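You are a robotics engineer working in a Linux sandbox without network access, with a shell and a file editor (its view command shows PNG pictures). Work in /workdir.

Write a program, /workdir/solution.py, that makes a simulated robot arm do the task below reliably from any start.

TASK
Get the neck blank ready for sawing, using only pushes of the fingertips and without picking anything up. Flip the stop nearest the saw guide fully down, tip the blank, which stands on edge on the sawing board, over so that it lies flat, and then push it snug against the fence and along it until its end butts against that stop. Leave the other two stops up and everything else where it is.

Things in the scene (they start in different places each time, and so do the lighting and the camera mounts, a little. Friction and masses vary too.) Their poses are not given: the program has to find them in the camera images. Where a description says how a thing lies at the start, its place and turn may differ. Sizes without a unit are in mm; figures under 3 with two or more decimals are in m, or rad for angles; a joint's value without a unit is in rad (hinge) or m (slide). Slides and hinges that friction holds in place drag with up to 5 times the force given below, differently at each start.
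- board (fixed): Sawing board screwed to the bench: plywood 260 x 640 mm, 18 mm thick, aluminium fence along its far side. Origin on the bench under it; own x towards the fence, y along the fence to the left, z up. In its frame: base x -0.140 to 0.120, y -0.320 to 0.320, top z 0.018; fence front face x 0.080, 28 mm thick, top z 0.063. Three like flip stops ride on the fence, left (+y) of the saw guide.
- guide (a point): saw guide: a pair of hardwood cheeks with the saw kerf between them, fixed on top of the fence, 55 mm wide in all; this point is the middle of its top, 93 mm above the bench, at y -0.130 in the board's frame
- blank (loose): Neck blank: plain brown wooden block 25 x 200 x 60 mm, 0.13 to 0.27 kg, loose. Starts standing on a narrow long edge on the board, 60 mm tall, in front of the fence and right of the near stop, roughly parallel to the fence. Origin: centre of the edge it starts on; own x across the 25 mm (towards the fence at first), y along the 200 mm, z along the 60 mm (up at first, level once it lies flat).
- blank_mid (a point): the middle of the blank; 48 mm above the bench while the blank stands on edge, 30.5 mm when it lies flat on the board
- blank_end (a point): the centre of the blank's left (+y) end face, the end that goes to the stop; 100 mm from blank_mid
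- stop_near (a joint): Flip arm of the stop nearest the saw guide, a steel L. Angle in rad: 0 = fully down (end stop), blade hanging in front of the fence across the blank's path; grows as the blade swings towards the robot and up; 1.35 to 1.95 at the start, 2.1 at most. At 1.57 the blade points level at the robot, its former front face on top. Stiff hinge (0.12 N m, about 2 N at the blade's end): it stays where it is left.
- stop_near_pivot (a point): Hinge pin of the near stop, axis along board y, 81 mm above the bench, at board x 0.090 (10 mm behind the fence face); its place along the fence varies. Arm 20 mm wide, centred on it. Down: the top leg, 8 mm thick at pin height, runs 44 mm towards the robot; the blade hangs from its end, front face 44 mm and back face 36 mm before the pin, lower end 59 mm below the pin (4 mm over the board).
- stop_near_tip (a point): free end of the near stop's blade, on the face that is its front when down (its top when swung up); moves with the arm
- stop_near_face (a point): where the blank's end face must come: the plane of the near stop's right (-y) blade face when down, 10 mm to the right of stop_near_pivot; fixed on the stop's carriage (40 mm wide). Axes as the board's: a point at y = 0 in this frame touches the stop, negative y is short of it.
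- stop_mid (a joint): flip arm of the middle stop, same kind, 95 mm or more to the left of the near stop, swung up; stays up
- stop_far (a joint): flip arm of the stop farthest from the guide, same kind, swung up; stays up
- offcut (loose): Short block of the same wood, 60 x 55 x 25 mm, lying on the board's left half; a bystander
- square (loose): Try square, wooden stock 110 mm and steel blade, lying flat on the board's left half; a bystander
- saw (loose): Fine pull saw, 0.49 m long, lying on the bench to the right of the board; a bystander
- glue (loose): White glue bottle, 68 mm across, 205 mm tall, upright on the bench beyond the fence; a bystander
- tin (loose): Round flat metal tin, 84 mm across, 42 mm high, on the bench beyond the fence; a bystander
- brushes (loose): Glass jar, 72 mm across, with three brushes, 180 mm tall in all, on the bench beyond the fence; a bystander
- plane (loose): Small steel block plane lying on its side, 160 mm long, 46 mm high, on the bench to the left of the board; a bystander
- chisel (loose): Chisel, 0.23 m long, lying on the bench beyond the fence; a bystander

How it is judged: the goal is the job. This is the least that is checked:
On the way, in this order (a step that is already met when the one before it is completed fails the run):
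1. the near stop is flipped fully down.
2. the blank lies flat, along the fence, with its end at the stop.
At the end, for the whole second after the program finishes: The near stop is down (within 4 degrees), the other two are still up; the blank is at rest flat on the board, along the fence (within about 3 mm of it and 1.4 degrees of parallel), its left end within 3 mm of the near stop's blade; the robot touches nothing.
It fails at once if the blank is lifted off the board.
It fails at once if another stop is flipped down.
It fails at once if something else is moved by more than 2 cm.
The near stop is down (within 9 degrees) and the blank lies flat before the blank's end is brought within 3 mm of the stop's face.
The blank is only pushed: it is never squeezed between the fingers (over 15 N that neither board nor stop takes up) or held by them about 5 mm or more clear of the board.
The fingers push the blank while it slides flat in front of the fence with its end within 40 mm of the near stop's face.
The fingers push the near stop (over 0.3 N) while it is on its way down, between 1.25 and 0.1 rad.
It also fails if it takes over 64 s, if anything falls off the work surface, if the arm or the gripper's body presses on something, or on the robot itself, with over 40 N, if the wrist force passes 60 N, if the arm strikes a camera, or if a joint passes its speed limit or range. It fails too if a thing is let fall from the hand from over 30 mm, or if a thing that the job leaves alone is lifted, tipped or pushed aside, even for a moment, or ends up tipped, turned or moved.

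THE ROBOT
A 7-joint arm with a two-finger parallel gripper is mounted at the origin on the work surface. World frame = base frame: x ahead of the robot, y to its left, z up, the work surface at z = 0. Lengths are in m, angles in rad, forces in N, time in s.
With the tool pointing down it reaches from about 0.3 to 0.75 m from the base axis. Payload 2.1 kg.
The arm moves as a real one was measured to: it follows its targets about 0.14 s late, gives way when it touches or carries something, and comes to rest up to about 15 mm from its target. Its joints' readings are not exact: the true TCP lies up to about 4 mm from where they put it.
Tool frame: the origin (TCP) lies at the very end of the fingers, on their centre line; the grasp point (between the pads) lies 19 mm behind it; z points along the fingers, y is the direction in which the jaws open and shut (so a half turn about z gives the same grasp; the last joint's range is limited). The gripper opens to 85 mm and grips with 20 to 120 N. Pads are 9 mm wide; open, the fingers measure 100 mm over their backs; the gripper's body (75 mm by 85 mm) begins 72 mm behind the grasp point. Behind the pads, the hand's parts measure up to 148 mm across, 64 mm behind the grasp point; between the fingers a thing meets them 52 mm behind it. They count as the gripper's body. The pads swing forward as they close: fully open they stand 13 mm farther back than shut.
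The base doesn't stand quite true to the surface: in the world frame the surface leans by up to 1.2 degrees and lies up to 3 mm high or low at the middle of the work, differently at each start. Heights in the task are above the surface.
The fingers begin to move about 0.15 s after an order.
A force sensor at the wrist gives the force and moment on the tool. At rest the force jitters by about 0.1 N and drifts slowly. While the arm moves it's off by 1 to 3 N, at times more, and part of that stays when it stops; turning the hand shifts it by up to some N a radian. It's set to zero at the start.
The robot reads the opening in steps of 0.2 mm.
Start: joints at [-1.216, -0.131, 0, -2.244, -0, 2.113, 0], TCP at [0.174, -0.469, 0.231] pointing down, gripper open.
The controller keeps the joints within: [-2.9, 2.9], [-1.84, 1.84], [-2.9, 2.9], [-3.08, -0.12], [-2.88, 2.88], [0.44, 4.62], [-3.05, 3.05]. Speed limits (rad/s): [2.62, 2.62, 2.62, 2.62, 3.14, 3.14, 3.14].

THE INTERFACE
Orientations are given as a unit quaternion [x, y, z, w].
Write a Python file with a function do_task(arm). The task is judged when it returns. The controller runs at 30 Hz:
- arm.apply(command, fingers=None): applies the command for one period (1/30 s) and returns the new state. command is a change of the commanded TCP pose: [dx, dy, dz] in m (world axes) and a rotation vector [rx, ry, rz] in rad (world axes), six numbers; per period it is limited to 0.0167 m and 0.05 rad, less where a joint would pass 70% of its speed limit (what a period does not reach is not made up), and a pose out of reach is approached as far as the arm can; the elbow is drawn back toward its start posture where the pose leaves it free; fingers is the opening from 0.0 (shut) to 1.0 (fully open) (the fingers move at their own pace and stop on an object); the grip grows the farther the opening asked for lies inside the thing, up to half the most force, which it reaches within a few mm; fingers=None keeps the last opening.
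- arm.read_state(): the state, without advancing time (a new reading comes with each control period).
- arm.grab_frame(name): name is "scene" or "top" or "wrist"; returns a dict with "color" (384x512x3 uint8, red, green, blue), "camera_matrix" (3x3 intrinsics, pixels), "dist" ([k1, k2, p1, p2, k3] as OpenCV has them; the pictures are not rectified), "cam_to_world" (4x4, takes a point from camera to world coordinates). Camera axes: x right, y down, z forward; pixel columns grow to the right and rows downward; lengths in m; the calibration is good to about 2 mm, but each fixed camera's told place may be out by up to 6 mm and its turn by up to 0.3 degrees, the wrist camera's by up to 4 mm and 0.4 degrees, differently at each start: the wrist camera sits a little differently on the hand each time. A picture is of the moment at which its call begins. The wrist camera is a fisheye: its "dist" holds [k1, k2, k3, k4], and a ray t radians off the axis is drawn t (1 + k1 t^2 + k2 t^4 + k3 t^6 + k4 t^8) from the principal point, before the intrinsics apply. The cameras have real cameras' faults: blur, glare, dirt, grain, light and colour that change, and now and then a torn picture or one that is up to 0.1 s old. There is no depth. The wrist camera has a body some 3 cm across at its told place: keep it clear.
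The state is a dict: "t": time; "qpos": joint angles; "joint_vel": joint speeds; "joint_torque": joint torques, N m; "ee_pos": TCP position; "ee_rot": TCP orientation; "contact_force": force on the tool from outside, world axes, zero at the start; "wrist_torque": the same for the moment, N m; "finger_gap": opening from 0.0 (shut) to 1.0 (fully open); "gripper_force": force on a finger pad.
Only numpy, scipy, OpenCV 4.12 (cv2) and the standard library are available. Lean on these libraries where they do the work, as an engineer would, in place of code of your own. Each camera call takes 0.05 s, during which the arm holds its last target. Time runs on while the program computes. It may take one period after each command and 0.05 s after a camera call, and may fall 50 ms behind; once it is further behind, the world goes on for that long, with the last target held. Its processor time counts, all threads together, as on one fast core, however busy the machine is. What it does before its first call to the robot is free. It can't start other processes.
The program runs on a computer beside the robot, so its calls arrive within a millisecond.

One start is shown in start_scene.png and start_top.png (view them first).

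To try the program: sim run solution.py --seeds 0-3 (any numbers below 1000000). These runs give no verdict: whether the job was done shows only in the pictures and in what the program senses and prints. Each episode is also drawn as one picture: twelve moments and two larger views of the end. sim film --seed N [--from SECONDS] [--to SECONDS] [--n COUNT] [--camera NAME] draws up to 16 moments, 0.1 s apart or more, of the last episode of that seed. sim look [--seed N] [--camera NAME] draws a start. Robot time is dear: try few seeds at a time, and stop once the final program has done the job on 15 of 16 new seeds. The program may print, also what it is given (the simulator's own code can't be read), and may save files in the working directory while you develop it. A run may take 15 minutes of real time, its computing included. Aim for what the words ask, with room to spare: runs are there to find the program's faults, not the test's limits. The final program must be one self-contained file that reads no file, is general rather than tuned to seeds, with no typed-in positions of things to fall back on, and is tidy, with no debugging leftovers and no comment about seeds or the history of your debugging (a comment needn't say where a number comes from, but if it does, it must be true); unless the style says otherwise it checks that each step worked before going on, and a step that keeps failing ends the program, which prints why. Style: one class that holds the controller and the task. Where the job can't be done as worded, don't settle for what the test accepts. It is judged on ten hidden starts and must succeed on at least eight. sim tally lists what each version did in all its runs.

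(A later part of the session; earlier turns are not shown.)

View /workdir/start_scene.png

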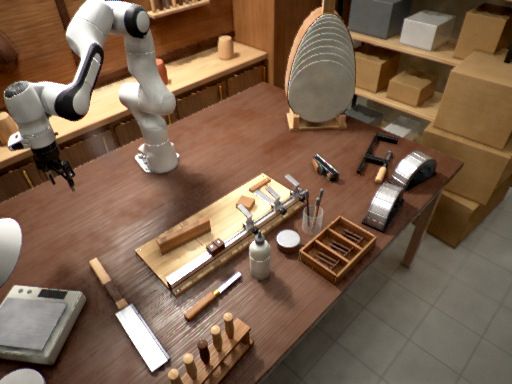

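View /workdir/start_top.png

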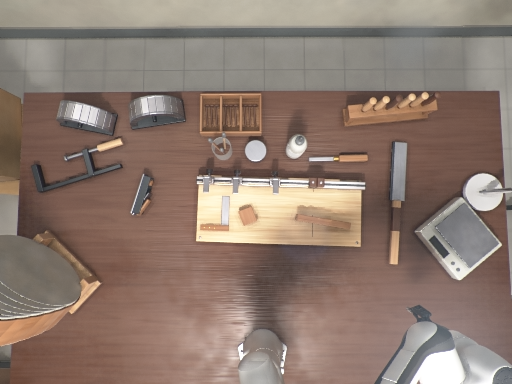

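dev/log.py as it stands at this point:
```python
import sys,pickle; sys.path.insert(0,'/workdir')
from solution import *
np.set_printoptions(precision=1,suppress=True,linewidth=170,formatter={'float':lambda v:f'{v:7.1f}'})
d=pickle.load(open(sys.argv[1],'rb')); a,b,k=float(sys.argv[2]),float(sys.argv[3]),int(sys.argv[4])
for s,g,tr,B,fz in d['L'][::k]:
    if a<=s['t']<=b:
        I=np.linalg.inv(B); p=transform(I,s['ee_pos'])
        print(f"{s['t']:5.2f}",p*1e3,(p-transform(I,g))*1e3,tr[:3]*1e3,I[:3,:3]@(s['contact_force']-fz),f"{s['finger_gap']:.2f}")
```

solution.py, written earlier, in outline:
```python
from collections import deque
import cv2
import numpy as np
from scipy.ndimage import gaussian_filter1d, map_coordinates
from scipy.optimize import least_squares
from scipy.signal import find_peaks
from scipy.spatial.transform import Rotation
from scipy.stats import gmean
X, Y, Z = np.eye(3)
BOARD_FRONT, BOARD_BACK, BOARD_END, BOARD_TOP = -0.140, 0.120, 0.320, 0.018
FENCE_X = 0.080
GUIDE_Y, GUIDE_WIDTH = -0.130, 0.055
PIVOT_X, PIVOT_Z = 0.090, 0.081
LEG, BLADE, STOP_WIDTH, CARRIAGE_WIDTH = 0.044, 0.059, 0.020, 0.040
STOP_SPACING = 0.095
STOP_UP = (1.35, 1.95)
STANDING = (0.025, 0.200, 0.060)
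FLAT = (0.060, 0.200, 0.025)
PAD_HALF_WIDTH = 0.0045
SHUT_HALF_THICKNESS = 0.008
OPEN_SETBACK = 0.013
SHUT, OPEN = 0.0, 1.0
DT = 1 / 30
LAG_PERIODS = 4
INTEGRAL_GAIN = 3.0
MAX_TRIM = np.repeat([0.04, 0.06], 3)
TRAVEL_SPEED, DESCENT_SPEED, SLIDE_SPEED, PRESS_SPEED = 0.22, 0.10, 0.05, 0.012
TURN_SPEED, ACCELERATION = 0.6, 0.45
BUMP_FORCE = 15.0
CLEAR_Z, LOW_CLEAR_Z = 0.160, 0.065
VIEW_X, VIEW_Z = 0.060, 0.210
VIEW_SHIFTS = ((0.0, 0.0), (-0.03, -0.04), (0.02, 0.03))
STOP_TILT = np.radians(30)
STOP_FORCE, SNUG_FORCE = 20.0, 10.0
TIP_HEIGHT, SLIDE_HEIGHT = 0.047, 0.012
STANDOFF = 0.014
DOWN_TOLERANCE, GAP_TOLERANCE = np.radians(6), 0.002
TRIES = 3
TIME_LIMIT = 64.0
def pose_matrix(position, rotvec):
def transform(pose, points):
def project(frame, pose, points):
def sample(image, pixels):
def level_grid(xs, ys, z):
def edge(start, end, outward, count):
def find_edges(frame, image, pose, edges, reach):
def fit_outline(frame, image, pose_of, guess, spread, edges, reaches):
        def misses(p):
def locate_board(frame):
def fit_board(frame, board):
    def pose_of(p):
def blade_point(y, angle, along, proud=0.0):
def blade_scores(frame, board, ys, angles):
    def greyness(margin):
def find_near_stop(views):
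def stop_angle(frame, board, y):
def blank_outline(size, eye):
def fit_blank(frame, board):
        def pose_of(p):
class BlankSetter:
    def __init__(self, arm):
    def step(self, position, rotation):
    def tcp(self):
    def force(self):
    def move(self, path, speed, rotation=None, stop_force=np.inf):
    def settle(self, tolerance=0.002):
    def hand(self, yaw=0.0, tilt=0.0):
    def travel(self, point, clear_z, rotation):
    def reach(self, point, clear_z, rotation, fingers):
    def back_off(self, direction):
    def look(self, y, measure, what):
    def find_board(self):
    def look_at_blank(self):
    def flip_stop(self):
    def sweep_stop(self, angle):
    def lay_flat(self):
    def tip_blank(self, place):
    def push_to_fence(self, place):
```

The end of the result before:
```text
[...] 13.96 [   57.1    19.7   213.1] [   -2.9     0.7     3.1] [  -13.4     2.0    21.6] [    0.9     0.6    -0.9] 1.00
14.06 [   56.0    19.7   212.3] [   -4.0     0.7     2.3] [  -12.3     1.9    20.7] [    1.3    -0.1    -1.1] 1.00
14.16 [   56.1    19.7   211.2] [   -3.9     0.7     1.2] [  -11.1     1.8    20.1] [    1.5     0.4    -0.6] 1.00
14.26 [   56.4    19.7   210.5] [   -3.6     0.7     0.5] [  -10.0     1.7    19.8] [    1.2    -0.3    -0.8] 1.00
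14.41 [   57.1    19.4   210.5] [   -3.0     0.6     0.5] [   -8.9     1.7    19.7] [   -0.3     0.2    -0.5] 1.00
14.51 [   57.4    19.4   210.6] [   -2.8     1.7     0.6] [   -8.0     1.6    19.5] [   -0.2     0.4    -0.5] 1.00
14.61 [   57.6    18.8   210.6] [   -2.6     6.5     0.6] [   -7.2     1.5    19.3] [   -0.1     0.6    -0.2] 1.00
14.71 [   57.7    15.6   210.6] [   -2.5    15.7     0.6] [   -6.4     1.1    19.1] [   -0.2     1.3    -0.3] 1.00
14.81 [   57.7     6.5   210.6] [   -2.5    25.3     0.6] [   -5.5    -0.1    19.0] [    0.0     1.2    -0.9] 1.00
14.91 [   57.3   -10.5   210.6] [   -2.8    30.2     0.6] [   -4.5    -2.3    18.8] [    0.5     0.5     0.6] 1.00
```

```bash
cd /workdir; cat > dev/ident.py <<'E'
import sys,pickle,glob; sys.path.insert(0,'/workdir')
from solution import *
np.set_printoptions(precision=3,suppress=True,linewidth=170)
DH=[(0,.333,0),(0,0,-90),(0,.316,90),(.0825,0,90),(-.0825,.384,-90),(0,0,90),(.088,0,90)]
def fk(q):
    T=np.eye(4);Ts=[]
    for (a,d,al),t in zip(DH,q):
        T=T@pose_matrix([a,0,0],np.radians(al)*X)@pose_matrix([0,0,d],t*Z);Ts.append(T)
    return np.array(Ts)
def jac(q,p):
    Ts=fk(q); z=Ts[:,:3,2]; return np.vstack([np.cross(z,p-Ts[:,:3,3]).T,z.T])
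if __name__=='__main__':
  sets=[]
  for p in sorted(glob.glob('data/p1*')):
    L=pickle.load(open(p,'rb'))['L']; sets.append([(a,Rotation.from_quat(b),s) for a,b,s in L])
  s=sets[0][50][2]; print(np.linalg.inv(fk(s['qpos'])[-1])@np.r_[s['ee_pos'],1])
  L=pickle.load(open('data/r_0.478_0.041.pkl','rb'))['L']
  sets.append([(g+tr[:3],None,s) for s,g,tr,B,fz in L])
  Kq=np.diag([40,30,50,25,35,25,10.])
  for name,Kx in ('joint',None),('h400',np.diag([400,400,400,15,15,15.])),('h750',np.diag([750,750,750,15,15,15.])):
   for S in sets:
    A=[];b=[]
    v=np.array([s['joint_vel'] for _,_,s in S]); acc=np.gradient(v,axis=0)*30
    for i in range(3,len(S)):
        c,r,s=S[i]
        if np.linalg.norm(s['contact_force'])>6: continue
        J=jac(s['qpos'],s['ee_pos']); Jf=jac(s['qpos'],fk(s['qpos'])[-1]@np.array([0,0,.107,1])@np.eye(4)[:,:3])
        C=J@np.linalg.inv(Kq+(0 if Kx is None else Jf.T@Kx@Jf))
        if np.abs(v[i][[1,3]]).min()<.015: continue
        sg=np.tanh(v[i]/.01)
        M=np.c_[C*sg,C,J@v[i],J@acc[i]]
        e=c-s['ee_pos']
        if r is None: A.append(M[:3]);b.append(e)
        else: A.append(M*np.repeat([1,.3],3)[:,None]);b.append(np.r_[e,.3*(r*Rotation.from_quat(s['ee_rot']).inv()).as_rotvec()])
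    A=np.vstack(A);b=np.concatenate(b)
    reg=np.diag(np.r_[np.full(7,.003),np.full(7,.01),0,0])
    x=np.linalg.lstsq(np.vstack([A,reg]),np.r_[b,np.zeros(16)],rcond=None)[0]
    print(name,len(b),'rms',round(np.std(A@x-b)*1e3,2),'fric',x[:7],'bias',x[7:14],'lag',x[14:])
E
python3 dev/ident.py; python3 dev/log.py data/r_0.478_0.041.pkl 17 52 5
```

```text
[ 0.    -0.     0.298  1.   ]
joint 726 rms 1.71 fric [ 0.511  0.978 -0.017  0.678  0.45  -0.004  0.194] bias [ 0.049 -0.415 -0.614 -0.231 -0.092  0.156  0.006] lag [0.128 0.01 ]
joint 630 rms 2.06 fric [ 0.694  0.985 -0.014  0.687  0.464  0.022  0.235] bias [ 0.063 -0.409 -0.856 -0.226 -0.011  0.12   0.062] lag [0.128 0.012]
joint 564 rms 2.09 fric [ 0.448  0.905 -0.071  0.66   0.561  0.045  0.204] bias [ 0.041 -0.392 -0.604 -0.158  0.027 -0.012  0.036] lag [0.137 0.014]
joint 2031 rms 5.45 fric [ 0.109  0.309 -0.013  0.284  0.319 -0.039 -0.   ] bias [-0.43  -1.661  0.623 -0.849  0.001  0.058  0.   ] lag [0.139 0.013]
h400 726 rms 1.5 fric [0.871 1.93  0.19  1.358 0.647 0.094 0.484] bias [ 0.079 -1.136 -0.313  0.168 -0.133  0.293 -0.087] lag [0.123 0.011]
h400 630 rms 1.88 fric [1.091 1.993 0.154 1.375 0.69  0.15  0.632] bias [ 0.098 -1.097 -0.491  0.187 -0.06   0.225  0.112] lag [0.124 0.011]
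h400 564 rms 1.88 fric [0.854 1.94  0.272 1.332 0.851 0.263 0.593] bias [ 0.077 -1.159 -0.297  0.238 -0.     0.135  0.069] lag [0.126 0.014]
h400 2031 rms 4.54 fric [0.927 1.963 0.246 1.295 0.503 0.265 0.022] bias [-0.171 -4.535  0.839  1.391 -0.226 -0.098  0.449] lag [0.131 0.014]
h750 726 rms 1.81 fric [ 0.988  2.595 -0.363  1.813  0.591  0.046  0.454] bias [ 0.09  -1.485 -0.278  0.259 -0.178  0.321 -0.066] lag [0.127 0.011]
h750 630 rms 2.09 fric [1.444 2.727 0.12  1.894 0.704 0.043 0.617] bias [ 0.13  -1.421 -0.411  0.264 -0.086  0.262  0.12 ] lag [0.124 0.011]
h750 564 rms 2.0 fric [1.259 2.658 0.387 1.925 0.865 0.032 0.59 ] bias [ 0.113 -1.516 -0.248  0.321 -0.007  0.291  0.068] lag [0.124 0.014]
h750 2031 rms 4.57 fric [ 1.38   2.847  0.487  1.983  0.474  0.162 -1.294] bias [-0.01  -6.943  0.977  3.012 -0.069 -0.052  0.587] lag [0.133 0.014]
17.11 [   63.1  -129.0   213.4] [    4.6     0.6     3.3] [   -9.4     3.6    23.3] [   -0.1    -0.1     0.3] 1.00
17.27 [   58.7  -129.5   210.4] [   13.1     3.5    10.4] [  -11.0     3.2    22.2] [    0.3    -0.4     0.2] 1.00
17.44 [   44.8  -133.4   197.6] [   24.7     6.6    18.0] [  -13.5     2.2    20.3] [    0.5    -0.1     1.3] 1.00
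17.61 [   18.9  -140.7   173.8] [   27.3     7.2    16.8] [  -18.3     0.4    18.0] [   -1.4     0.4     0.5] 1.00
17.77 [  -15.7  -150.3   147.2] [   21.4     5.4    12.9] [  -22.2    -1.0    17.3] [   -1.1    -0.9    -0.3] 1.00
17.94 [  -50.5  -159.0   123.6] [   13.4     4.1    10.6] [  -22.9    -1.2    18.1] [    1.9     0.4    -0.5] 1.00
18.11 [  -78.9  -164.7   104.9] [    0.9     2.8     4.4] [  -20.9    -1.0    18.8] [    0.4     0.1    -0.5] 1.00
18.27 [  -92.9  -166.2    95.3] [  -10.0     2.1    -2.7] [  -16.5    -1.0    19.9] [   -0.2    -0.1    -0.3] 1.00
18.44 [  -92.9  -166.1    94.9] [  -10.0     2.2    -3.1] [  -11.0    -1.4    21.5] [   -0.0    -0.1     0.6] 1.00
18.61 [  -90.1  -165.3    96.5] [   -7.2     3.0    -1.5] [   -6.3    -2.1    22.8] [    0.0     0.3    -0.0] 1.00
18.77 [  -85.5  -166.1    99.7] [   -2.6     2.2     1.7] [   -3.5    -3.2    22.9] [   -0.5     0.3     0.5] 1.00
18.94 [  -83.7  -167.4   102.1] [   -0.8     0.9     4.1] [   -2.6    -3.9    21.5] [   -0.1    -0.5     0.2] 1.00
19.11 [  -84.2  -168.1   103.0] [   -1.3     0.2     5.0] [   -2.1    -4.2    19.2] [   -0.3    -0.5    -0.1] 1.00
19.27 [  -84.4  -168.4   102.0] [   -1.5    -0.1     4.0] [   -1.5    -4.2    16.8] [    0.4    -0.4     0.1] 1.00
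19.44 [  -84.0  -168.7    99.4] [   -1.2    -0.4     1.5] [   -0.8    -4.0    15.3] [    0.1     0.1    -0.0] 1.00
19.61 [  -83.8  -169.0    96.9] [   -0.9    -0.7     5.9] [   -0.4    -3.6    15.0] [   -0.3     0.0     0.4] 1.00
19.77 [  -84.2  -169.2    90.7] [   -1.3    -0.9    15.7] [    0.3    -3.2    14.0] [    0.6    -1.2     0.4] 1.00
19.94 [  -81.3  -171.1    76.4] [    1.6    -2.8    17.5] [    0.2    -2.4    10.3] [   -0.3     0.1     0.0] 1.00
20.11 [  -80.6  -171.7    56.2] [    2.3    -3.4     4.2] [   -1.1    -0.9     7.2] [   -0.7     0.7    -0.7] 1.00
20.27 [  -81.6  -170.3    43.3] [    1.2    -2.0    -8.7] [   -2.2     0.4     8.6] [    0.1     0.9    -0.7] 1.00
20.44 [  -81.0  -169.6    42.3] [    1.9    -1.3    -9.7] [   -2.9     1.1    13.4] [    0.4     0.5    -0.3] 1.00
20.61 [  -80.1  -169.6    43.3] [    2.8    -1.3    -8.7] [   -4.0     1.6    18.1] [   -0.6    -0.5    -0.4] 1.00
20.77 [  -78.2  -170.3    47.1] [    4.6    -2.0    -4.9] [   -5.8     2.2    21.8] [   -0.0     0.2     0.0] 1.00
20.94 [  -78.5  -170.2    50.9] [    4.4    -1.9    -1.1] [   -8.2     3.0    23.5] [   -0.2     0.0    -0.3] 1.00
21.11 [  -81.0  -169.2    52.7] [    1.9    -0.9     0.7] [  -10.1     3.6    23.6] [   -0.1     0.2     0.1] 1.00
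21.27 [  -82.9  -168.2    53.0] [   -1.5     0.2     1.0] [  -10.6     3.7    23.2] [    0.1     0.3    -0.2] 1.00
21.44 [  -82.8  -167.3    53.0] [   -6.4     1.4     1.0] [  -10.1     3.5    22.7] [   -0.0    -0.3    -0.1] 1.00
21.61 [  -81.5  -166.0    53.3] [  -10.2     3.2     1.3] [   -7.4     2.8    22.2] [   -0.7    -0.3     0.0] 1.00
21.77 [  -77.0  -166.0    56.6] [  -10.5     3.5     3.5] [   -3.4     1.7    20.9] [    0.2    -0.2    -0.1] 1.00
21.94 [  -70.2  -167.5    60.5] [   -8.3     2.4     5.4] [    0.1     0.6    18.0] [   -0.3     0.2     0.1] 1.00
22.11 [  -63.0  -169.4    60.8] [   -5.8     0.8     4.2] [    2.4     0.1    14.9] [    0.3     0.8     0.1] 1.00
22.27 [  -56.0  -171.1    58.4] [   -3.8    -0.6     0.9] [    3.3     0.2    13.1] [    0.8    -0.3     0.3] 1.00
22.44 [  -49.8  -171.9    56.3] [   -2.5    -1.0    -1.8] [    3.4     0.7    13.0] [    0.8    -0.2     0.3] 1.00
22.61 [  -44.4  -172.1    56.2] [   -2.1    -0.8    -2.0] [    3.0     1.3    14.0] [    0.5    -0.1     0.3] 1.00
22.77 [  -39.7  -172.2    57.4] [   -2.4    -0.5    -0.4] [    2.5     1.7    14.8] [    0.6    -0.1     0.4] 1.00
22.94 [  -35.4  -172.3    58.1] [   -0.7    -0.4     0.7] [    2.3     2.0    14.8] [    0.3     0.4     0.5] 1.00
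23.11 [  -33.4  -172.3    57.5] [    1.4    -0.4     0.1] [    2.0     2.2    14.6] [   -0.0     0.3    -0.4] 1.00
23.27 [  -33.5  -172.1    56.8] [    1.2    -0.3    -1.8] [    1.3     2.3    14.7] [   -0.3    -0.3    -0.2] 1.00
23.44 [  -33.5  -172.1    57.3] [    1.1    -0.2   -13.7] [    0.7     2.4    15.4] [   -0.5    -0.2    -0.6] 1.00
23.61 [  -31.5  -172.6    65.4] [    2.6    -0.6   -35.5] [   -0.1     2.5    19.7] [   -0.5    -0.6    -1.1] 1.00
23.77 [  -28.2  -173.4    96.5] [    5.5    -1.2   -40.4] [   -2.0     2.8    29.0] [    0.3    -1.5    -0.9] 1.00
23.94 [  -27.0  -173.3   145.8] [   -4.2    -5.9   -19.9] [   -5.2     3.1    36.1] [    0.5    -0.5     0.6] 1.00
24.11 [  -19.1  -167.4   187.7] [  -25.9   -13.3     6.2] [   -6.3     4.2    34.7] [   -1.6    -0.7     1.6] 1.00
24.27 [    1.8  -152.0   206.7] [  -33.7   -10.9     9.8] [   -0.6     7.3    25.4] [    0.3    -1.1     2.3] 1.00
24.44 [   31.5  -134.4   213.1] [  -23.3    -2.0     5.9] [    7.4     8.7    17.2] [    0.6    -0.1     0.8] 1.00
24.61 [   58.7  -125.4   210.4] [   -1.2     4.7     0.5] [   11.7     7.2    13.5] [    1.0     0.8    -0.0] 1.00
24.77 [   70.9  -126.8   204.1] [   10.9     3.2    -5.9] [    9.3     4.5    14.5] [    1.8     0.1    -1.3] 1.00
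24.94 [   71.5  -129.7   202.6] [   11.5     0.3    -7.4] [    3.7     2.8    18.1] [    0.1    -0.0    -0.5] 1.00
25.11 [   70.7  -131.7   204.2] [   10.7    -1.7    -5.8] [   -1.9     2.4    21.7] [    0.3    -0.3     0.0] 1.00
25.27 [   69.6  -132.4   209.2] [    9.6    -2.4    -0.8] [   -7.1     2.9    23.7] [    0.4    -0.1     0.2] 1.00
25.44 [   65.6  -131.6   212.6] [    5.6    -1.6     2.6] [  -11.3     3.5    23.4] [   -0.4    -0.5     0.2] 1.00
25.61 [   59.7  -130.2   212.7] [   -0.3    -0.2     2.7] [  -13.0     3.8    22.0] [    0.0     0.2     0.0] 1.00
25.77 [   56.4  -129.3   211.5] [   -3.6     0.7     1.5] [  -12.0     3.8    20.9] [   -0.3     0.2    -0.1] 1.00
26.04 [   57.7  -129.3   209.9] [   -2.8     0.9     0.1] [  -10.2     3.6    20.3] [    0.0    -0.3     0.1] 1.00
26.21 [   58.3  -129.5   210.1] [   -0.7     1.2     1.9] [   -8.9     3.3    20.2] [    0.4    -0.0     0.0] 1.00
26.38 [   57.7  -130.8   207.0] [    9.0     3.7    11.4] [   -8.3     3.0    19.8] [    0.1     0.3     0.1] 1.00
26.54 [   49.4  -135.2   191.4] [   21.6     6.7    20.6] [  -10.3     2.2    18.2] [   -0.7     0.0     0.2] 1.00
26.71 [   28.7  -142.7   162.2] [   24.1     7.6    19.2] [  -15.0     0.4    16.1] [   -1.5    -0.4     1.3] 1.00
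26.88 [    0.1  -152.0   129.7] [   18.7     6.7    14.6] [  -19.0    -1.2    16.0] [   -2.0     0.8     0.5] 1.00
27.04 [  -29.1  -162.0   101.2] [   12.1     4.9    13.1] [  -20.1    -1.8    17.4] [   -1.1     0.9     1.4] 1.00
27.21 [  -53.9  -169.7    77.6] [    2.5     2.7     7.7] [  -18.7    -1.6    18.4] [    0.0    -0.3     0.2] 1.00
27.38 [  -68.6  -172.5    64.3] [   -8.2     1.3    -0.8] [  -15.1    -1.3    19.3] [   -1.4    -0.1    -0.1] 1.00
27.54 [  -69.9  -172.6    62.6] [   -9.4     1.3    -2.4] [  -10.2    -1.3    20.5] [    0.3    -0.2     0.1] 1.00
27.71 [  -68.3  -172.7    63.5] [   -7.7     1.2    -1.5] [   -5.7    -1.4    21.5] [   -0.2    -0.2     0.2] 1.00
27.88 [  -64.0  -173.0    66.1] [   -3.5     0.9     1.1] [   -2.5    -1.6    21.8] [   -0.6    -0.2    -0.5] 1.00
28.04 [  -61.1  -173.2    68.3] [   -0.6     0.7     3.6] [   -1.5    -1.8    20.7] [    0.6     0.2    -0.0] 1.00
28.21 [  -60.9  -172.9    68.4] [   -0.4     0.9    13.7] [   -1.3    -2.2    18.8] [    0.6     0.4     0.7] 1.00
28.38 [  -63.2  -172.1    59.5] [   -2.7     1.7    21.9] [   -0.6    -2.8    14.5] [    0.1    -0.4     0.6] 1.00
28.54 [  -63.1  -172.8    39.5] [   -2.6     1.1    17.9] [    0.8    -3.5     8.9] [    1.5    -1.8     1.3] 1.00
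28.71 [  -63.4  -173.6    16.7] [   -2.9     0.2    -0.3] [    2.1    -3.7     6.2] [   -0.4    -0.5    -0.5] 1.00
28.88 [  -61.9  -174.7     6.1] [   -1.4    -0.9   -10.9] [    3.4    -3.4     9.3] [    0.5     0.1    -0.3] 1.00
29.04 [  -58.1  -176.2     7.7] [    2.4    -2.4    -9.3] [    3.4    -2.7    14.6] [    0.9     0.0    -0.2] 1.00
29.21 [  -55.6  -177.2     9.4] [    4.9    -3.4    -7.6] [    1.5    -1.5    18.9] [    0.2     0.4    -0.5] 1.00
29.38 [  -54.2  -177.8    12.0] [    6.3    -3.9    -5.0] [   -1.4     0.0    22.2] [   -0.1     0.9     0.0] 1.00
29.54 [  -53.7  -177.9    15.3] [    6.9    -4.0    -1.7] [   -4.9     1.6    24.1] [    0.6    -0.0    -0.4] 1.00
29.71 [  -55.3  -176.8    17.6] [    5.2    -3.0     0.6] [   -8.3     3.1    24.5] [    1.2     0.0     0.2] 1.00
29.88 [  -58.6  -175.1    18.0] [    1.9    -1.3     1.0] [  -10.4     4.0    24.1] [    0.5     0.2     0.2] 1.00
30.04 [  -61.1  -173.9    17.6] [   -2.4    -0.0     0.6] [  -10.8     4.3    23.7] [    0.3     0.0     0.0] 1.00
30.21 [  -60.8  -172.7    17.6] [  -10.3     1.1     0.6] [   -9.9     4.3    23.4] [   -0.1     0.1    -0.4] 1.00
30.38 [  -56.8  -171.1    19.3] [  -14.5     2.8     2.3] [   -6.0     3.8    22.9] [    0.4     0.2    -0.1] 1.00
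30.54 [  -47.9  -171.2    24.4] [  -13.9     2.7     7.4] [   -1.2     2.9    20.7] [   -0.7    -0.3    -0.5] 1.00
30.71 [  -37.5  -172.7    25.9] [  -11.8     1.2     8.9] [    2.9     2.3    16.3] [   -2.6     0.2     2.3] 1.00
30.88 [  -26.7  -174.2    22.9] [   -9.3    -0.3     5.9] [    5.9     2.3    12.4] [   -2.4     0.1     1.5] 1.00
31.04 [  -15.8  -175.2    18.4] [   -6.7    -1.4     1.4] [    7.4     2.9    10.3] [   -1.9     0.0     1.5] 1.00
31.21 [   -5.9  -175.5    15.3] [   -5.1    -1.7    -1.7] [    7.8     3.7    10.3] [   -1.6     0.6     1.4] 1.00
31.38 [    3.3  -175.0    15.0] [   -3.5    -1.1    -2.0] [    7.6     4.5    11.3] [   -1.0    -0.1     1.4] 1.00
31.54 [   10.2  -173.7    14.8] [    2.6     0.2    -2.2] [    6.9     4.7    12.3] [   -3.8    -2.3     3.0] 1.00
31.71 [    9.9  -173.7    14.9] [    0.4     0.2    -2.1] [    5.8     4.5    13.4] [   -2.2    -1.1     0.3] 1.00
31.88 [    9.9  -173.7    14.9] [   -1.6     0.2    -2.1] [    5.4     4.3    14.4] [   -2.8    -1.0     0.3] 1.00
32.04 [   10.0  -173.6    15.0] [   -3.5     0.2    -2.0] [    6.0     4.3    15.5] [   -3.3    -1.6    -0.3] 1.00
32.21 [   10.1  -173.6    15.1] [   -5.4     0.3    -1.9] [    7.5     4.4    16.4] [   -4.8    -1.9    -0.4] 1.00
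32.38 [   10.2  -173.6    15.1] [   -7.3     0.3    -1.9] [   10.0     4.5    17.3] [   -6.2    -1.6    -0.4] 1.00
32.54 [   10.2  -173.6    15.2] [   -9.3     0.2    -1.8] [   13.5     4.8    18.2] [   -8.3    -1.8     0.2] 1.00
32.71 [   10.2  -173.7    15.2] [   -0.0    -0.0    -0.0] [   17.0     5.2    18.9] [  -10.6    -1.9     0.9] 1.00
32.88 [   10.0  -173.8    15.0] [    4.8    -0.1    -0.2] [   17.0     5.2    18.9] [   -9.3    -0.5     4.0] 1.00
33.04 [   10.1  -173.9    14.8] [   13.3    -0.2    -0.4] [   15.4     5.1    19.1] [   -7.2     0.0     5.5] 1.00
33.21 [   10.3  -173.9    14.4] [   14.0    -0.2    -0.9] [    9.5     4.5    19.5] [   -3.2    -0.6     3.1] 1.00
33.38 [    9.1  -173.3    13.7] [   11.8     0.4    -5.3] [    2.7     3.7    20.2] [   -0.6    -0.2    -0.8] 0.87
33.54 [    9.3  -173.5    17.2] [    6.5     0.3   -21.1] [   -3.2     2.8    22.1] [   -0.6     0.9    -0.9] 0.58
33.71 [    7.3  -173.2    36.2] [   -4.3     6.7   -28.8] [   -6.6     2.2    27.4] [    0.6     2.7    -1.0] 0.29
33.88 [   12.3  -183.0    68.7] [   -7.3    32.3     3.7] [   -5.9     1.2    32.9] [   -0.3     1.4     2.7] 0.01
34.04 [   16.9  -215.7    86.1] [  -10.8    34.7    21.1] [   -3.5    -5.5    26.8] [   -1.5    -0.4    -0.0] 0.00
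34.21 [   20.0  -259.2    85.0] [  -14.8    22.7    20.0] [    1.1   -10.2    15.7] [   -1.3    -1.4    -0.1] 0.00
34.38 [   28.6  -295.1    71.1] [   -9.9     2.6     6.1] [    6.2   -10.2     8.2] [   -0.8    -2.7    -0.1] 0.00
34.54 [   38.6  -310.9    56.6] [   -0.4   -11.0    -8.4] [    8.4    -6.0     8.2] [    1.2    -0.6    -0.2] 0.00
34.71 [   45.2  -309.2    52.6] [    6.2    -9.3   -12.4] [    6.4    -0.4    13.7] [   -0.9    -0.8    -0.2] 0.00
34.88 [   48.7  -305.1    55.2] [    9.7    -5.3    -9.8] [    2.2     2.8    19.5] [    0.5    -0.8    -0.7] 0.00
35.04 [   49.5  -304.5    60.9] [   10.5    -4.7    -4.1] [   -3.2     4.7    23.4] [    0.2    -0.7    -0.6] 0.00
35.21 [   46.8  -302.9    65.6] [    7.8    -3.0     0.6] [   -8.3     6.2    24.4] [   -0.3    -0.5    -0.2] 0.00
35.38 [   41.3  -299.6    66.9] [    2.3     0.3     1.9] [  -11.2     6.7    23.8] [    0.5     0.6     0.1] 0.00
35.54 [   37.1  -297.3    66.5] [   -1.9     2.5     4.0] [  -11.3     6.0    22.9] [    0.4    -0.0     0.1] 0.00
35.71 [   35.7  -297.3    63.3] [   -3.3     2.5    15.8] [   -9.9     4.9    21.7] [    0.4    -0.9     1.1] 0.00
35.88 [   33.5  -296.8    53.1] [   -5.5     3.0    20.6] [   -7.7     3.7    17.2] [   -0.4     0.7     1.0] 0.00
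36.04 [   32.7  -296.8    35.8] [   -6.3     3.1     5.8] [   -4.7     2.5    11.6] [   -0.2     0.3    -0.6] 0.00
36.21 [   31.9  -296.3    23.7] [   -7.1     3.5    -6.3] [   -1.2     1.3    11.5] [   -0.1    -0.1    -1.5] 0.00
36.38 [   35.2  -297.7    24.0] [   -3.8     2.2    -6.0] [    2.2     0.1    15.0] [   -0.2    -1.0     0.8] 0.00
36.54 [   40.5  -300.4    28.6] [    1.5    -0.5    -1.4] [    3.0    -0.3    17.0] [   -0.2     0.6     0.4] 0.00
36.71 [   41.5  -301.1    30.6] [    2.5    -1.2     0.6] [    1.8     0.0    17.2] [    0.1    -0.2     0.4] 0.00
36.88 [   40.5  -300.6    30.6] [    1.5    -0.8     0.6] [    0.7     0.5    16.9] [   -0.1    -0.1     0.2] 0.00
37.04 [   39.9  -299.9    30.3] [    0.6    -3.3     0.3] [    0.1     0.6    16.7] [   -0.3    -0.3     0.1] 0.00
37.21 [   41.4  -296.5    30.2] [    1.5    -8.3     0.2] [   -0.5     1.2    16.6] [    0.2    -0.2    -0.0] 0.00
37.38 [   44.9  -289.5    29.8] [    4.4    -9.6    -0.2] [   -2.3     3.0    16.6] [    0.5     1.5     0.3] 0.00
37.54 [   45.7  -280.1    27.0] [    4.5    -8.4    -3.0] [   -5.0     4.8    17.2] [    0.6     0.2    -0.3] 0.00
37.71 [   45.9  -271.5    24.8] [    4.2    -8.1    -5.2] [   -7.5     6.1    19.3] [   -0.3    -0.9     0.4] -0.00
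37.88 [   44.9  -261.6    25.5] [    2.5    -6.5    -4.5] [   -9.6     7.3    21.8] [    0.2    -1.3    -0.0] -0.00
38.04 [   43.7  -250.8    27.6] [    0.7    -4.0    -2.4] [  -10.7     7.4    23.7] [   -0.8    -0.0    -0.9] -0.00
38.21 [   42.9  -241.7    30.2] [   -0.7    -3.2     0.2] [  -10.9     6.6    24.4] [    0.6    -0.3    -1.0] -0.00
38.38 [   42.7  -234.3    31.3] [   -1.6    -4.1     1.3] [  -10.4     6.0    24.0] [    0.2    -0.9     0.8] -0.00
38.54 [   43.5  -227.5    31.3] [   -1.4    -5.5     1.3] [   -9.8     5.9    23.3] [    1.1    -0.4     0.2] -0.00
38.71 [   44.9  -220.0    31.3] [   -0.6    -6.4     1.3] [   -9.5     6.4    22.7] [   -0.4    -1.1     1.1] -0.00
38.88 [   46.1  -211.6    31.2] [    0.1    -4.5     1.2] [   -9.6     7.1    22.0] [   -0.2    -1.7     0.4] -0.00
39.04 [   46.3  -205.1    30.6] [    0.3     1.5     0.6] [   -9.8     7.3    21.5] [    0.2     0.0     0.6] -0.00
39.21 [   46.1  -204.1    30.2] [    0.1     0.5     0.2] [   -9.8     6.1    21.3] [    0.1    -0.8     0.8] -0.00
39.38 [   46.1  -204.0    30.1] [    0.1    -1.4     0.1] [   -9.8     5.6    21.3] [    0.5    -1.0     0.8] -0.00
39.54 [   45.9  -203.2    30.1] [   -0.1    -2.6     0.1] [   -9.9     6.0    21.2] [    0.1    -1.2     1.1] -0.00
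39.71 [   45.8  -200.9    30.1] [   -0.2    -2.3     0.1] [   -9.9     6.7    21.1] [   -0.2    -1.1     0.9] -0.00
39.88 [   45.8  -198.0    30.0] [   -0.2    -1.4    -0.0] [   -9.9     7.1    21.1] [   -0.5    -1.4     0.8] -0.00
40.04 [   45.8  -195.4    29.7] [   -0.2    -0.8    -0.3] [   -9.8     7.1    21.1] [    0.1    -1.8     0.4] -0.00
40.21 [   45.8  -193.6    29.7] [   -0.2    -1.0    -0.3] [   -9.7     6.9    21.3] [   -0.3    -0.6     0.9] -0.00
40.38 [   45.8  -191.9    29.7] [   -0.2    -1.3    -0.3] [   -9.6     6.9    21.4] [    0.1    -1.2     0.9] -0.00
40.54 [   45.8  -189.9    29.7] [   -0.2    -1.3    -0.3] [   -9.5     7.0    21.5] [   -0.1    -0.8     0.1] -0.00
40.71 [   45.8  -187.9    29.8] [   -0.2    -1.3    -0.2] [   -9.4     7.0    21.7] [   -0.2    -1.0     0.2] -0.00
40.88 [   45.8  -185.8    29.8] [   -0.2    -1.2    -0.2] [   -9.3     7.1    21.8] [   -0.2    -0.6     0.7] -0.00
41.04 [   45.9  -183.8    29.8] [   -0.1    -1.2    -0.2] [   -9.2     7.1    21.9] [    0.1    -0.7     0.8] -0.00
41.21 [   45.9  -181.8    29.8] [   -0.1    -1.2    -0.2] [   -9.2     7.1    22.0] [    0.0    -1.4     0.3] -0.00
41.38 [   45.9  -179.8    29.8] [   -0.1    -0.8    -0.2] [   -9.1     7.1    22.1] [   -0.1    -0.8     1.2] -0.00
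41.54 [   45.8  -178.4    29.8] [   -0.1     2.2    -0.2] [   -9.0     7.0    22.2] [   -0.3    -0.7     0.7] -0.00
41.71 [   45.7  -178.7    29.8] [   -0.2    11.5    -0.0] [   -8.8     6.2    22.3] [    0.1     0.7     0.1] 0.00
41.88 [   44.0  -183.2    29.8] [   -1.9    10.2    -0.0] [   -8.0     2.2    22.3] [    0.3    -0.5     0.3] 0.00
42.04 [   41.9  -188.8    29.7] [   -3.9     4.3    -1.1] [   -6.2    -1.4    22.4] [   -0.2     0.2     0.3] 0.02
42.21 [   42.7  -192.2    31.2] [   -2.5    -2.6   -11.7] [   -4.0    -2.6    22.6] [   -0.3    -0.5     0.0] 0.30
42.38 [   45.1  -192.8    41.9] [    4.1   -16.0   -23.1] [   -3.4    -1.3    25.4] [   -0.0    -0.4    -0.8] 0.60
42.54 [   45.7  -180.0    63.8] [   19.8   -36.2    -1.2] [   -5.4     3.0    30.7] [    1.3     0.4     2.6] 0.89
42.71 [   34.6  -143.4    73.9] [   23.0   -30.5     8.9] [  -13.3    10.5    28.6] [    0.5     0.2     3.0] 1.00
42.88 [   13.2   -99.8    71.4] [   10.0    -5.2     6.4] [  -19.6    12.9    24.4] [    1.0     1.1    -0.3] 1.00
43.04 [   -4.2   -78.5    66.6] [   -5.7    12.5     1.6] [  -19.6     8.5    22.3] [   -0.2     0.8     0.2] 1.00
43.21 [   -9.4   -80.5    65.3] [  -10.9    10.5     0.3] [  -14.4     2.5    21.9] [   -0.5     0.9    -0.3] 1.00
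43.38 [   -8.7   -86.8    65.9] [  -10.2     4.2     0.9] [   -8.7    -0.7    21.5] [   -0.4    -0.4     0.9] 1.00
43.54 [   -7.0   -89.6    67.3] [   -8.5     1.4     2.3] [   -3.7    -1.6    20.8] [   -1.2     0.6    -0.0] 1.00
43.71 [   -3.0   -90.6    69.9] [   -4.5     0.4     4.9] [   -0.2    -1.6    19.1] [   -0.5    -0.2     0.7] 1.00
43.88 [    0.2   -91.2    69.9] [   -1.3    -0.2     4.9] [    1.3    -1.5    16.5] [   -0.2    -0.3     0.5] 1.00
44.04 [    1.5   -91.4    66.9] [    0.0    -0.4     1.9] [    1.6    -1.4    14.6] [   -0.1     0.5    -0.0] 1.00
44.21 [    2.3   -91.4    63.9] [    0.8    -0.4     3.4] [    1.4    -1.2    14.2] [    0.0     0.1    -0.0] 1.00
44.38 [    0.7   -91.2    58.3] [   -0.8    -0.2    13.9] [    1.2    -1.1    14.1] [   -0.4     0.9     0.3] 1.00
44.54 [    1.4   -91.1    44.9] [   -0.1    -0.1    17.5] [    1.5    -1.0    11.2] [    0.3     0.2     1.4] 1.00
44.71 [    2.1   -91.2    24.6] [    0.6    -0.2     7.2] [    1.3    -1.0     8.1] [   -0.5     0.3    -1.8] 1.00
44.88 [    0.8   -90.9     9.0] [   -0.7     0.1    -8.0] [    1.2    -0.9     8.7] [    0.5    -0.6    -1.4] 1.00
45.04 [    1.2   -91.1     7.0] [   -0.3    -0.1   -10.0] [    1.7    -0.9    13.5] [    0.3     0.2    -0.6] 1.00
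45.21 [    4.1   -91.6     8.8] [    2.6    -0.6    -8.2] [    1.3    -0.8    18.2] [   -0.1     0.2    -0.4] 1.00
45.38 [    6.0   -92.1    11.4] [    4.5    -1.1    -5.6] [   -0.4    -0.6    21.8] [    0.1     0.2    -0.1] 1.00
45.54 [    7.8   -92.8    14.9] [    6.3    -1.8    -2.1] [   -3.1    -0.2    23.9] [    0.3    -0.2    -0.5] 1.00
45.71 [    7.3   -92.9    17.3] [    5.8    -1.9     0.3] [   -6.3     0.4    24.5] [    0.4    -0.1    -0.5] 1.00
45.88 [    5.9   -92.7    18.0] [    4.4    -1.7     1.0] [   -9.0     1.0    24.1] [   -0.1    -0.3    -0.2] 1.00
46.04 [    3.4   -92.2    17.3] [    1.9    -1.2     0.3] [  -10.8     1.6    23.7] [    0.4     0.1     0.1] 1.00
46.21 [    1.7   -91.8    16.8] [   -4.2    -0.8    -0.2] [  -11.4     2.0    23.7] [   -0.0     0.1    -0.3] 1.00
46.38 [    1.9   -91.0    16.8] [   -5.6    -0.0    -0.2] [  -10.0     2.4    23.8] [   -0.2     0.4    -0.3] 1.00
46.54 [    2.2   -90.2    16.9] [   -6.9     0.8    -0.1] [   -7.3     2.6    23.8] [   -0.4     0.4    -0.0] 1.00
46.71 [    4.8   -90.4    18.5] [   -6.3     0.6     1.5] [   -4.4     2.5    23.6] [    0.2     0.0    -1.1] 1.00
46.88 [    8.5   -91.0    21.0] [   -4.6     0.0     4.0] [   -2.3     2.6    22.3] [   -0.2     0.6     0.0] 1.00
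47.04 [   11.2   -91.3    23.3] [   -3.9    -0.3     6.3] [   -0.8     2.8    19.8] [   -0.6     0.7     0.2] 1.00
47.21 [   12.3   -91.3    23.0] [   -4.8    -0.3     6.0] [    0.5     3.1    16.5] [   -2.7     0.4     2.6] 1.00
47.38 [   12.0   -91.4    21.8] [   -7.1    -0.4     4.8] [    2.7     3.6    13.8] [   -4.8     0.3     5.7] 1.00
47.54 [   12.1   -91.4    21.8] [   -9.0    -0.4     4.8] [    6.0     4.1    11.3] [   -7.3     0.8     7.9] 1.00
47.71 [   11.9   -91.4    21.8] [    3.0    -0.0    -0.0] [    6.0     4.1    11.3] [   -5.8     0.9     5.7] 1.00
47.88 [   11.4   -91.4    20.8] [   11.8    -0.0    -1.0] [    5.1     4.0    11.5] [   -2.1     1.1     3.3] 1.00
48.04 [    9.3   -91.8    16.9] [   11.2    -0.4    -4.9] [    0.6     3.6    12.7] [    0.5     0.1     0.4] 1.00
48.21 [    4.9   -91.7    13.2] [    6.7    -0.3   -10.8] [   -4.1     3.3    16.1] [    1.0     0.5    -0.8] 1.00
48.38 [    4.1   -92.0    16.9] [    4.5    -0.5   -23.4] [   -7.0     3.1    21.0] [   -0.6     0.6    -1.3] 1.00
48.54 [    3.2   -92.5    37.2] [    0.7    -1.0   -35.5] [   -9.3     3.3    27.4] [    0.5     0.3    -0.5] 1.00
48.71 [    1.7   -93.5    77.5] [   -3.9    -1.8   -31.6] [   -9.5     3.9    34.4] [    0.1    -1.8    -1.2] 1.00
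48.88 [    3.4   -94.3   126.4] [   -5.4    -2.6   -19.1] [   -8.3     5.3    36.7] [   -0.4    -0.6     0.7] 1.00
49.04 [    6.7   -94.0   168.2] [  -17.0     8.2    -5.4] [   -6.6     6.6    33.7] [   -0.2    -0.7     1.5] 1.00
49.21 [   19.8  -100.2   196.6] [  -25.2    18.3     1.6] [   -2.6     5.5    28.0] [   -0.5    -0.1    -0.2] 1.00
49.38 [   39.2  -114.5   214.2] [  -18.3    13.6     6.7] [    4.7     1.4    21.0] [   -0.5     0.2    -0.2] 1.00
49.54 [   57.9  -128.3   216.2] [   -2.0     1.7     6.2] [    9.1    -1.2    15.5] [    0.2    -0.2     0.2] 1.00
49.71 [   67.5  -133.9   207.3] [    7.5    -3.9    -2.7] [    7.6    -0.6    14.0] [    1.2    -1.2    -0.5] 1.00
49.88 [   68.2  -134.1   202.8] [    8.2    -4.1    -7.2] [    3.3     0.9    16.7] [   -0.5     0.0     0.2] 1.00
50.04 [   68.4  -134.0   203.4] [    8.4    -4.0    -6.6] [   -1.0     2.5    20.3] [   -0.2     0.5     0.0] 1.00
50.21 [   68.8  -133.9   207.2] [    8.8    -3.9    -2.8] [   -5.5     4.0    23.0] [    0.2     0.1    -0.3] 1.00
50.38 [   66.8  -132.7   211.3] [    6.8    -2.7     1.3] [   -9.8     5.2    23.5] [   -0.2     0.0     0.5] 1.00
50.54 [   62.0  -130.7   212.5] [    2.0    -0.7     2.5] [  -12.4     5.9    22.5] [   -0.1     0.3     0.1] 1.00
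50.71 [   57.9  -129.2   211.8] [   -2.1     0.8     1.8] [  -12.5     5.9    21.4] [   -0.2     0.3    -0.2] 1.00
```

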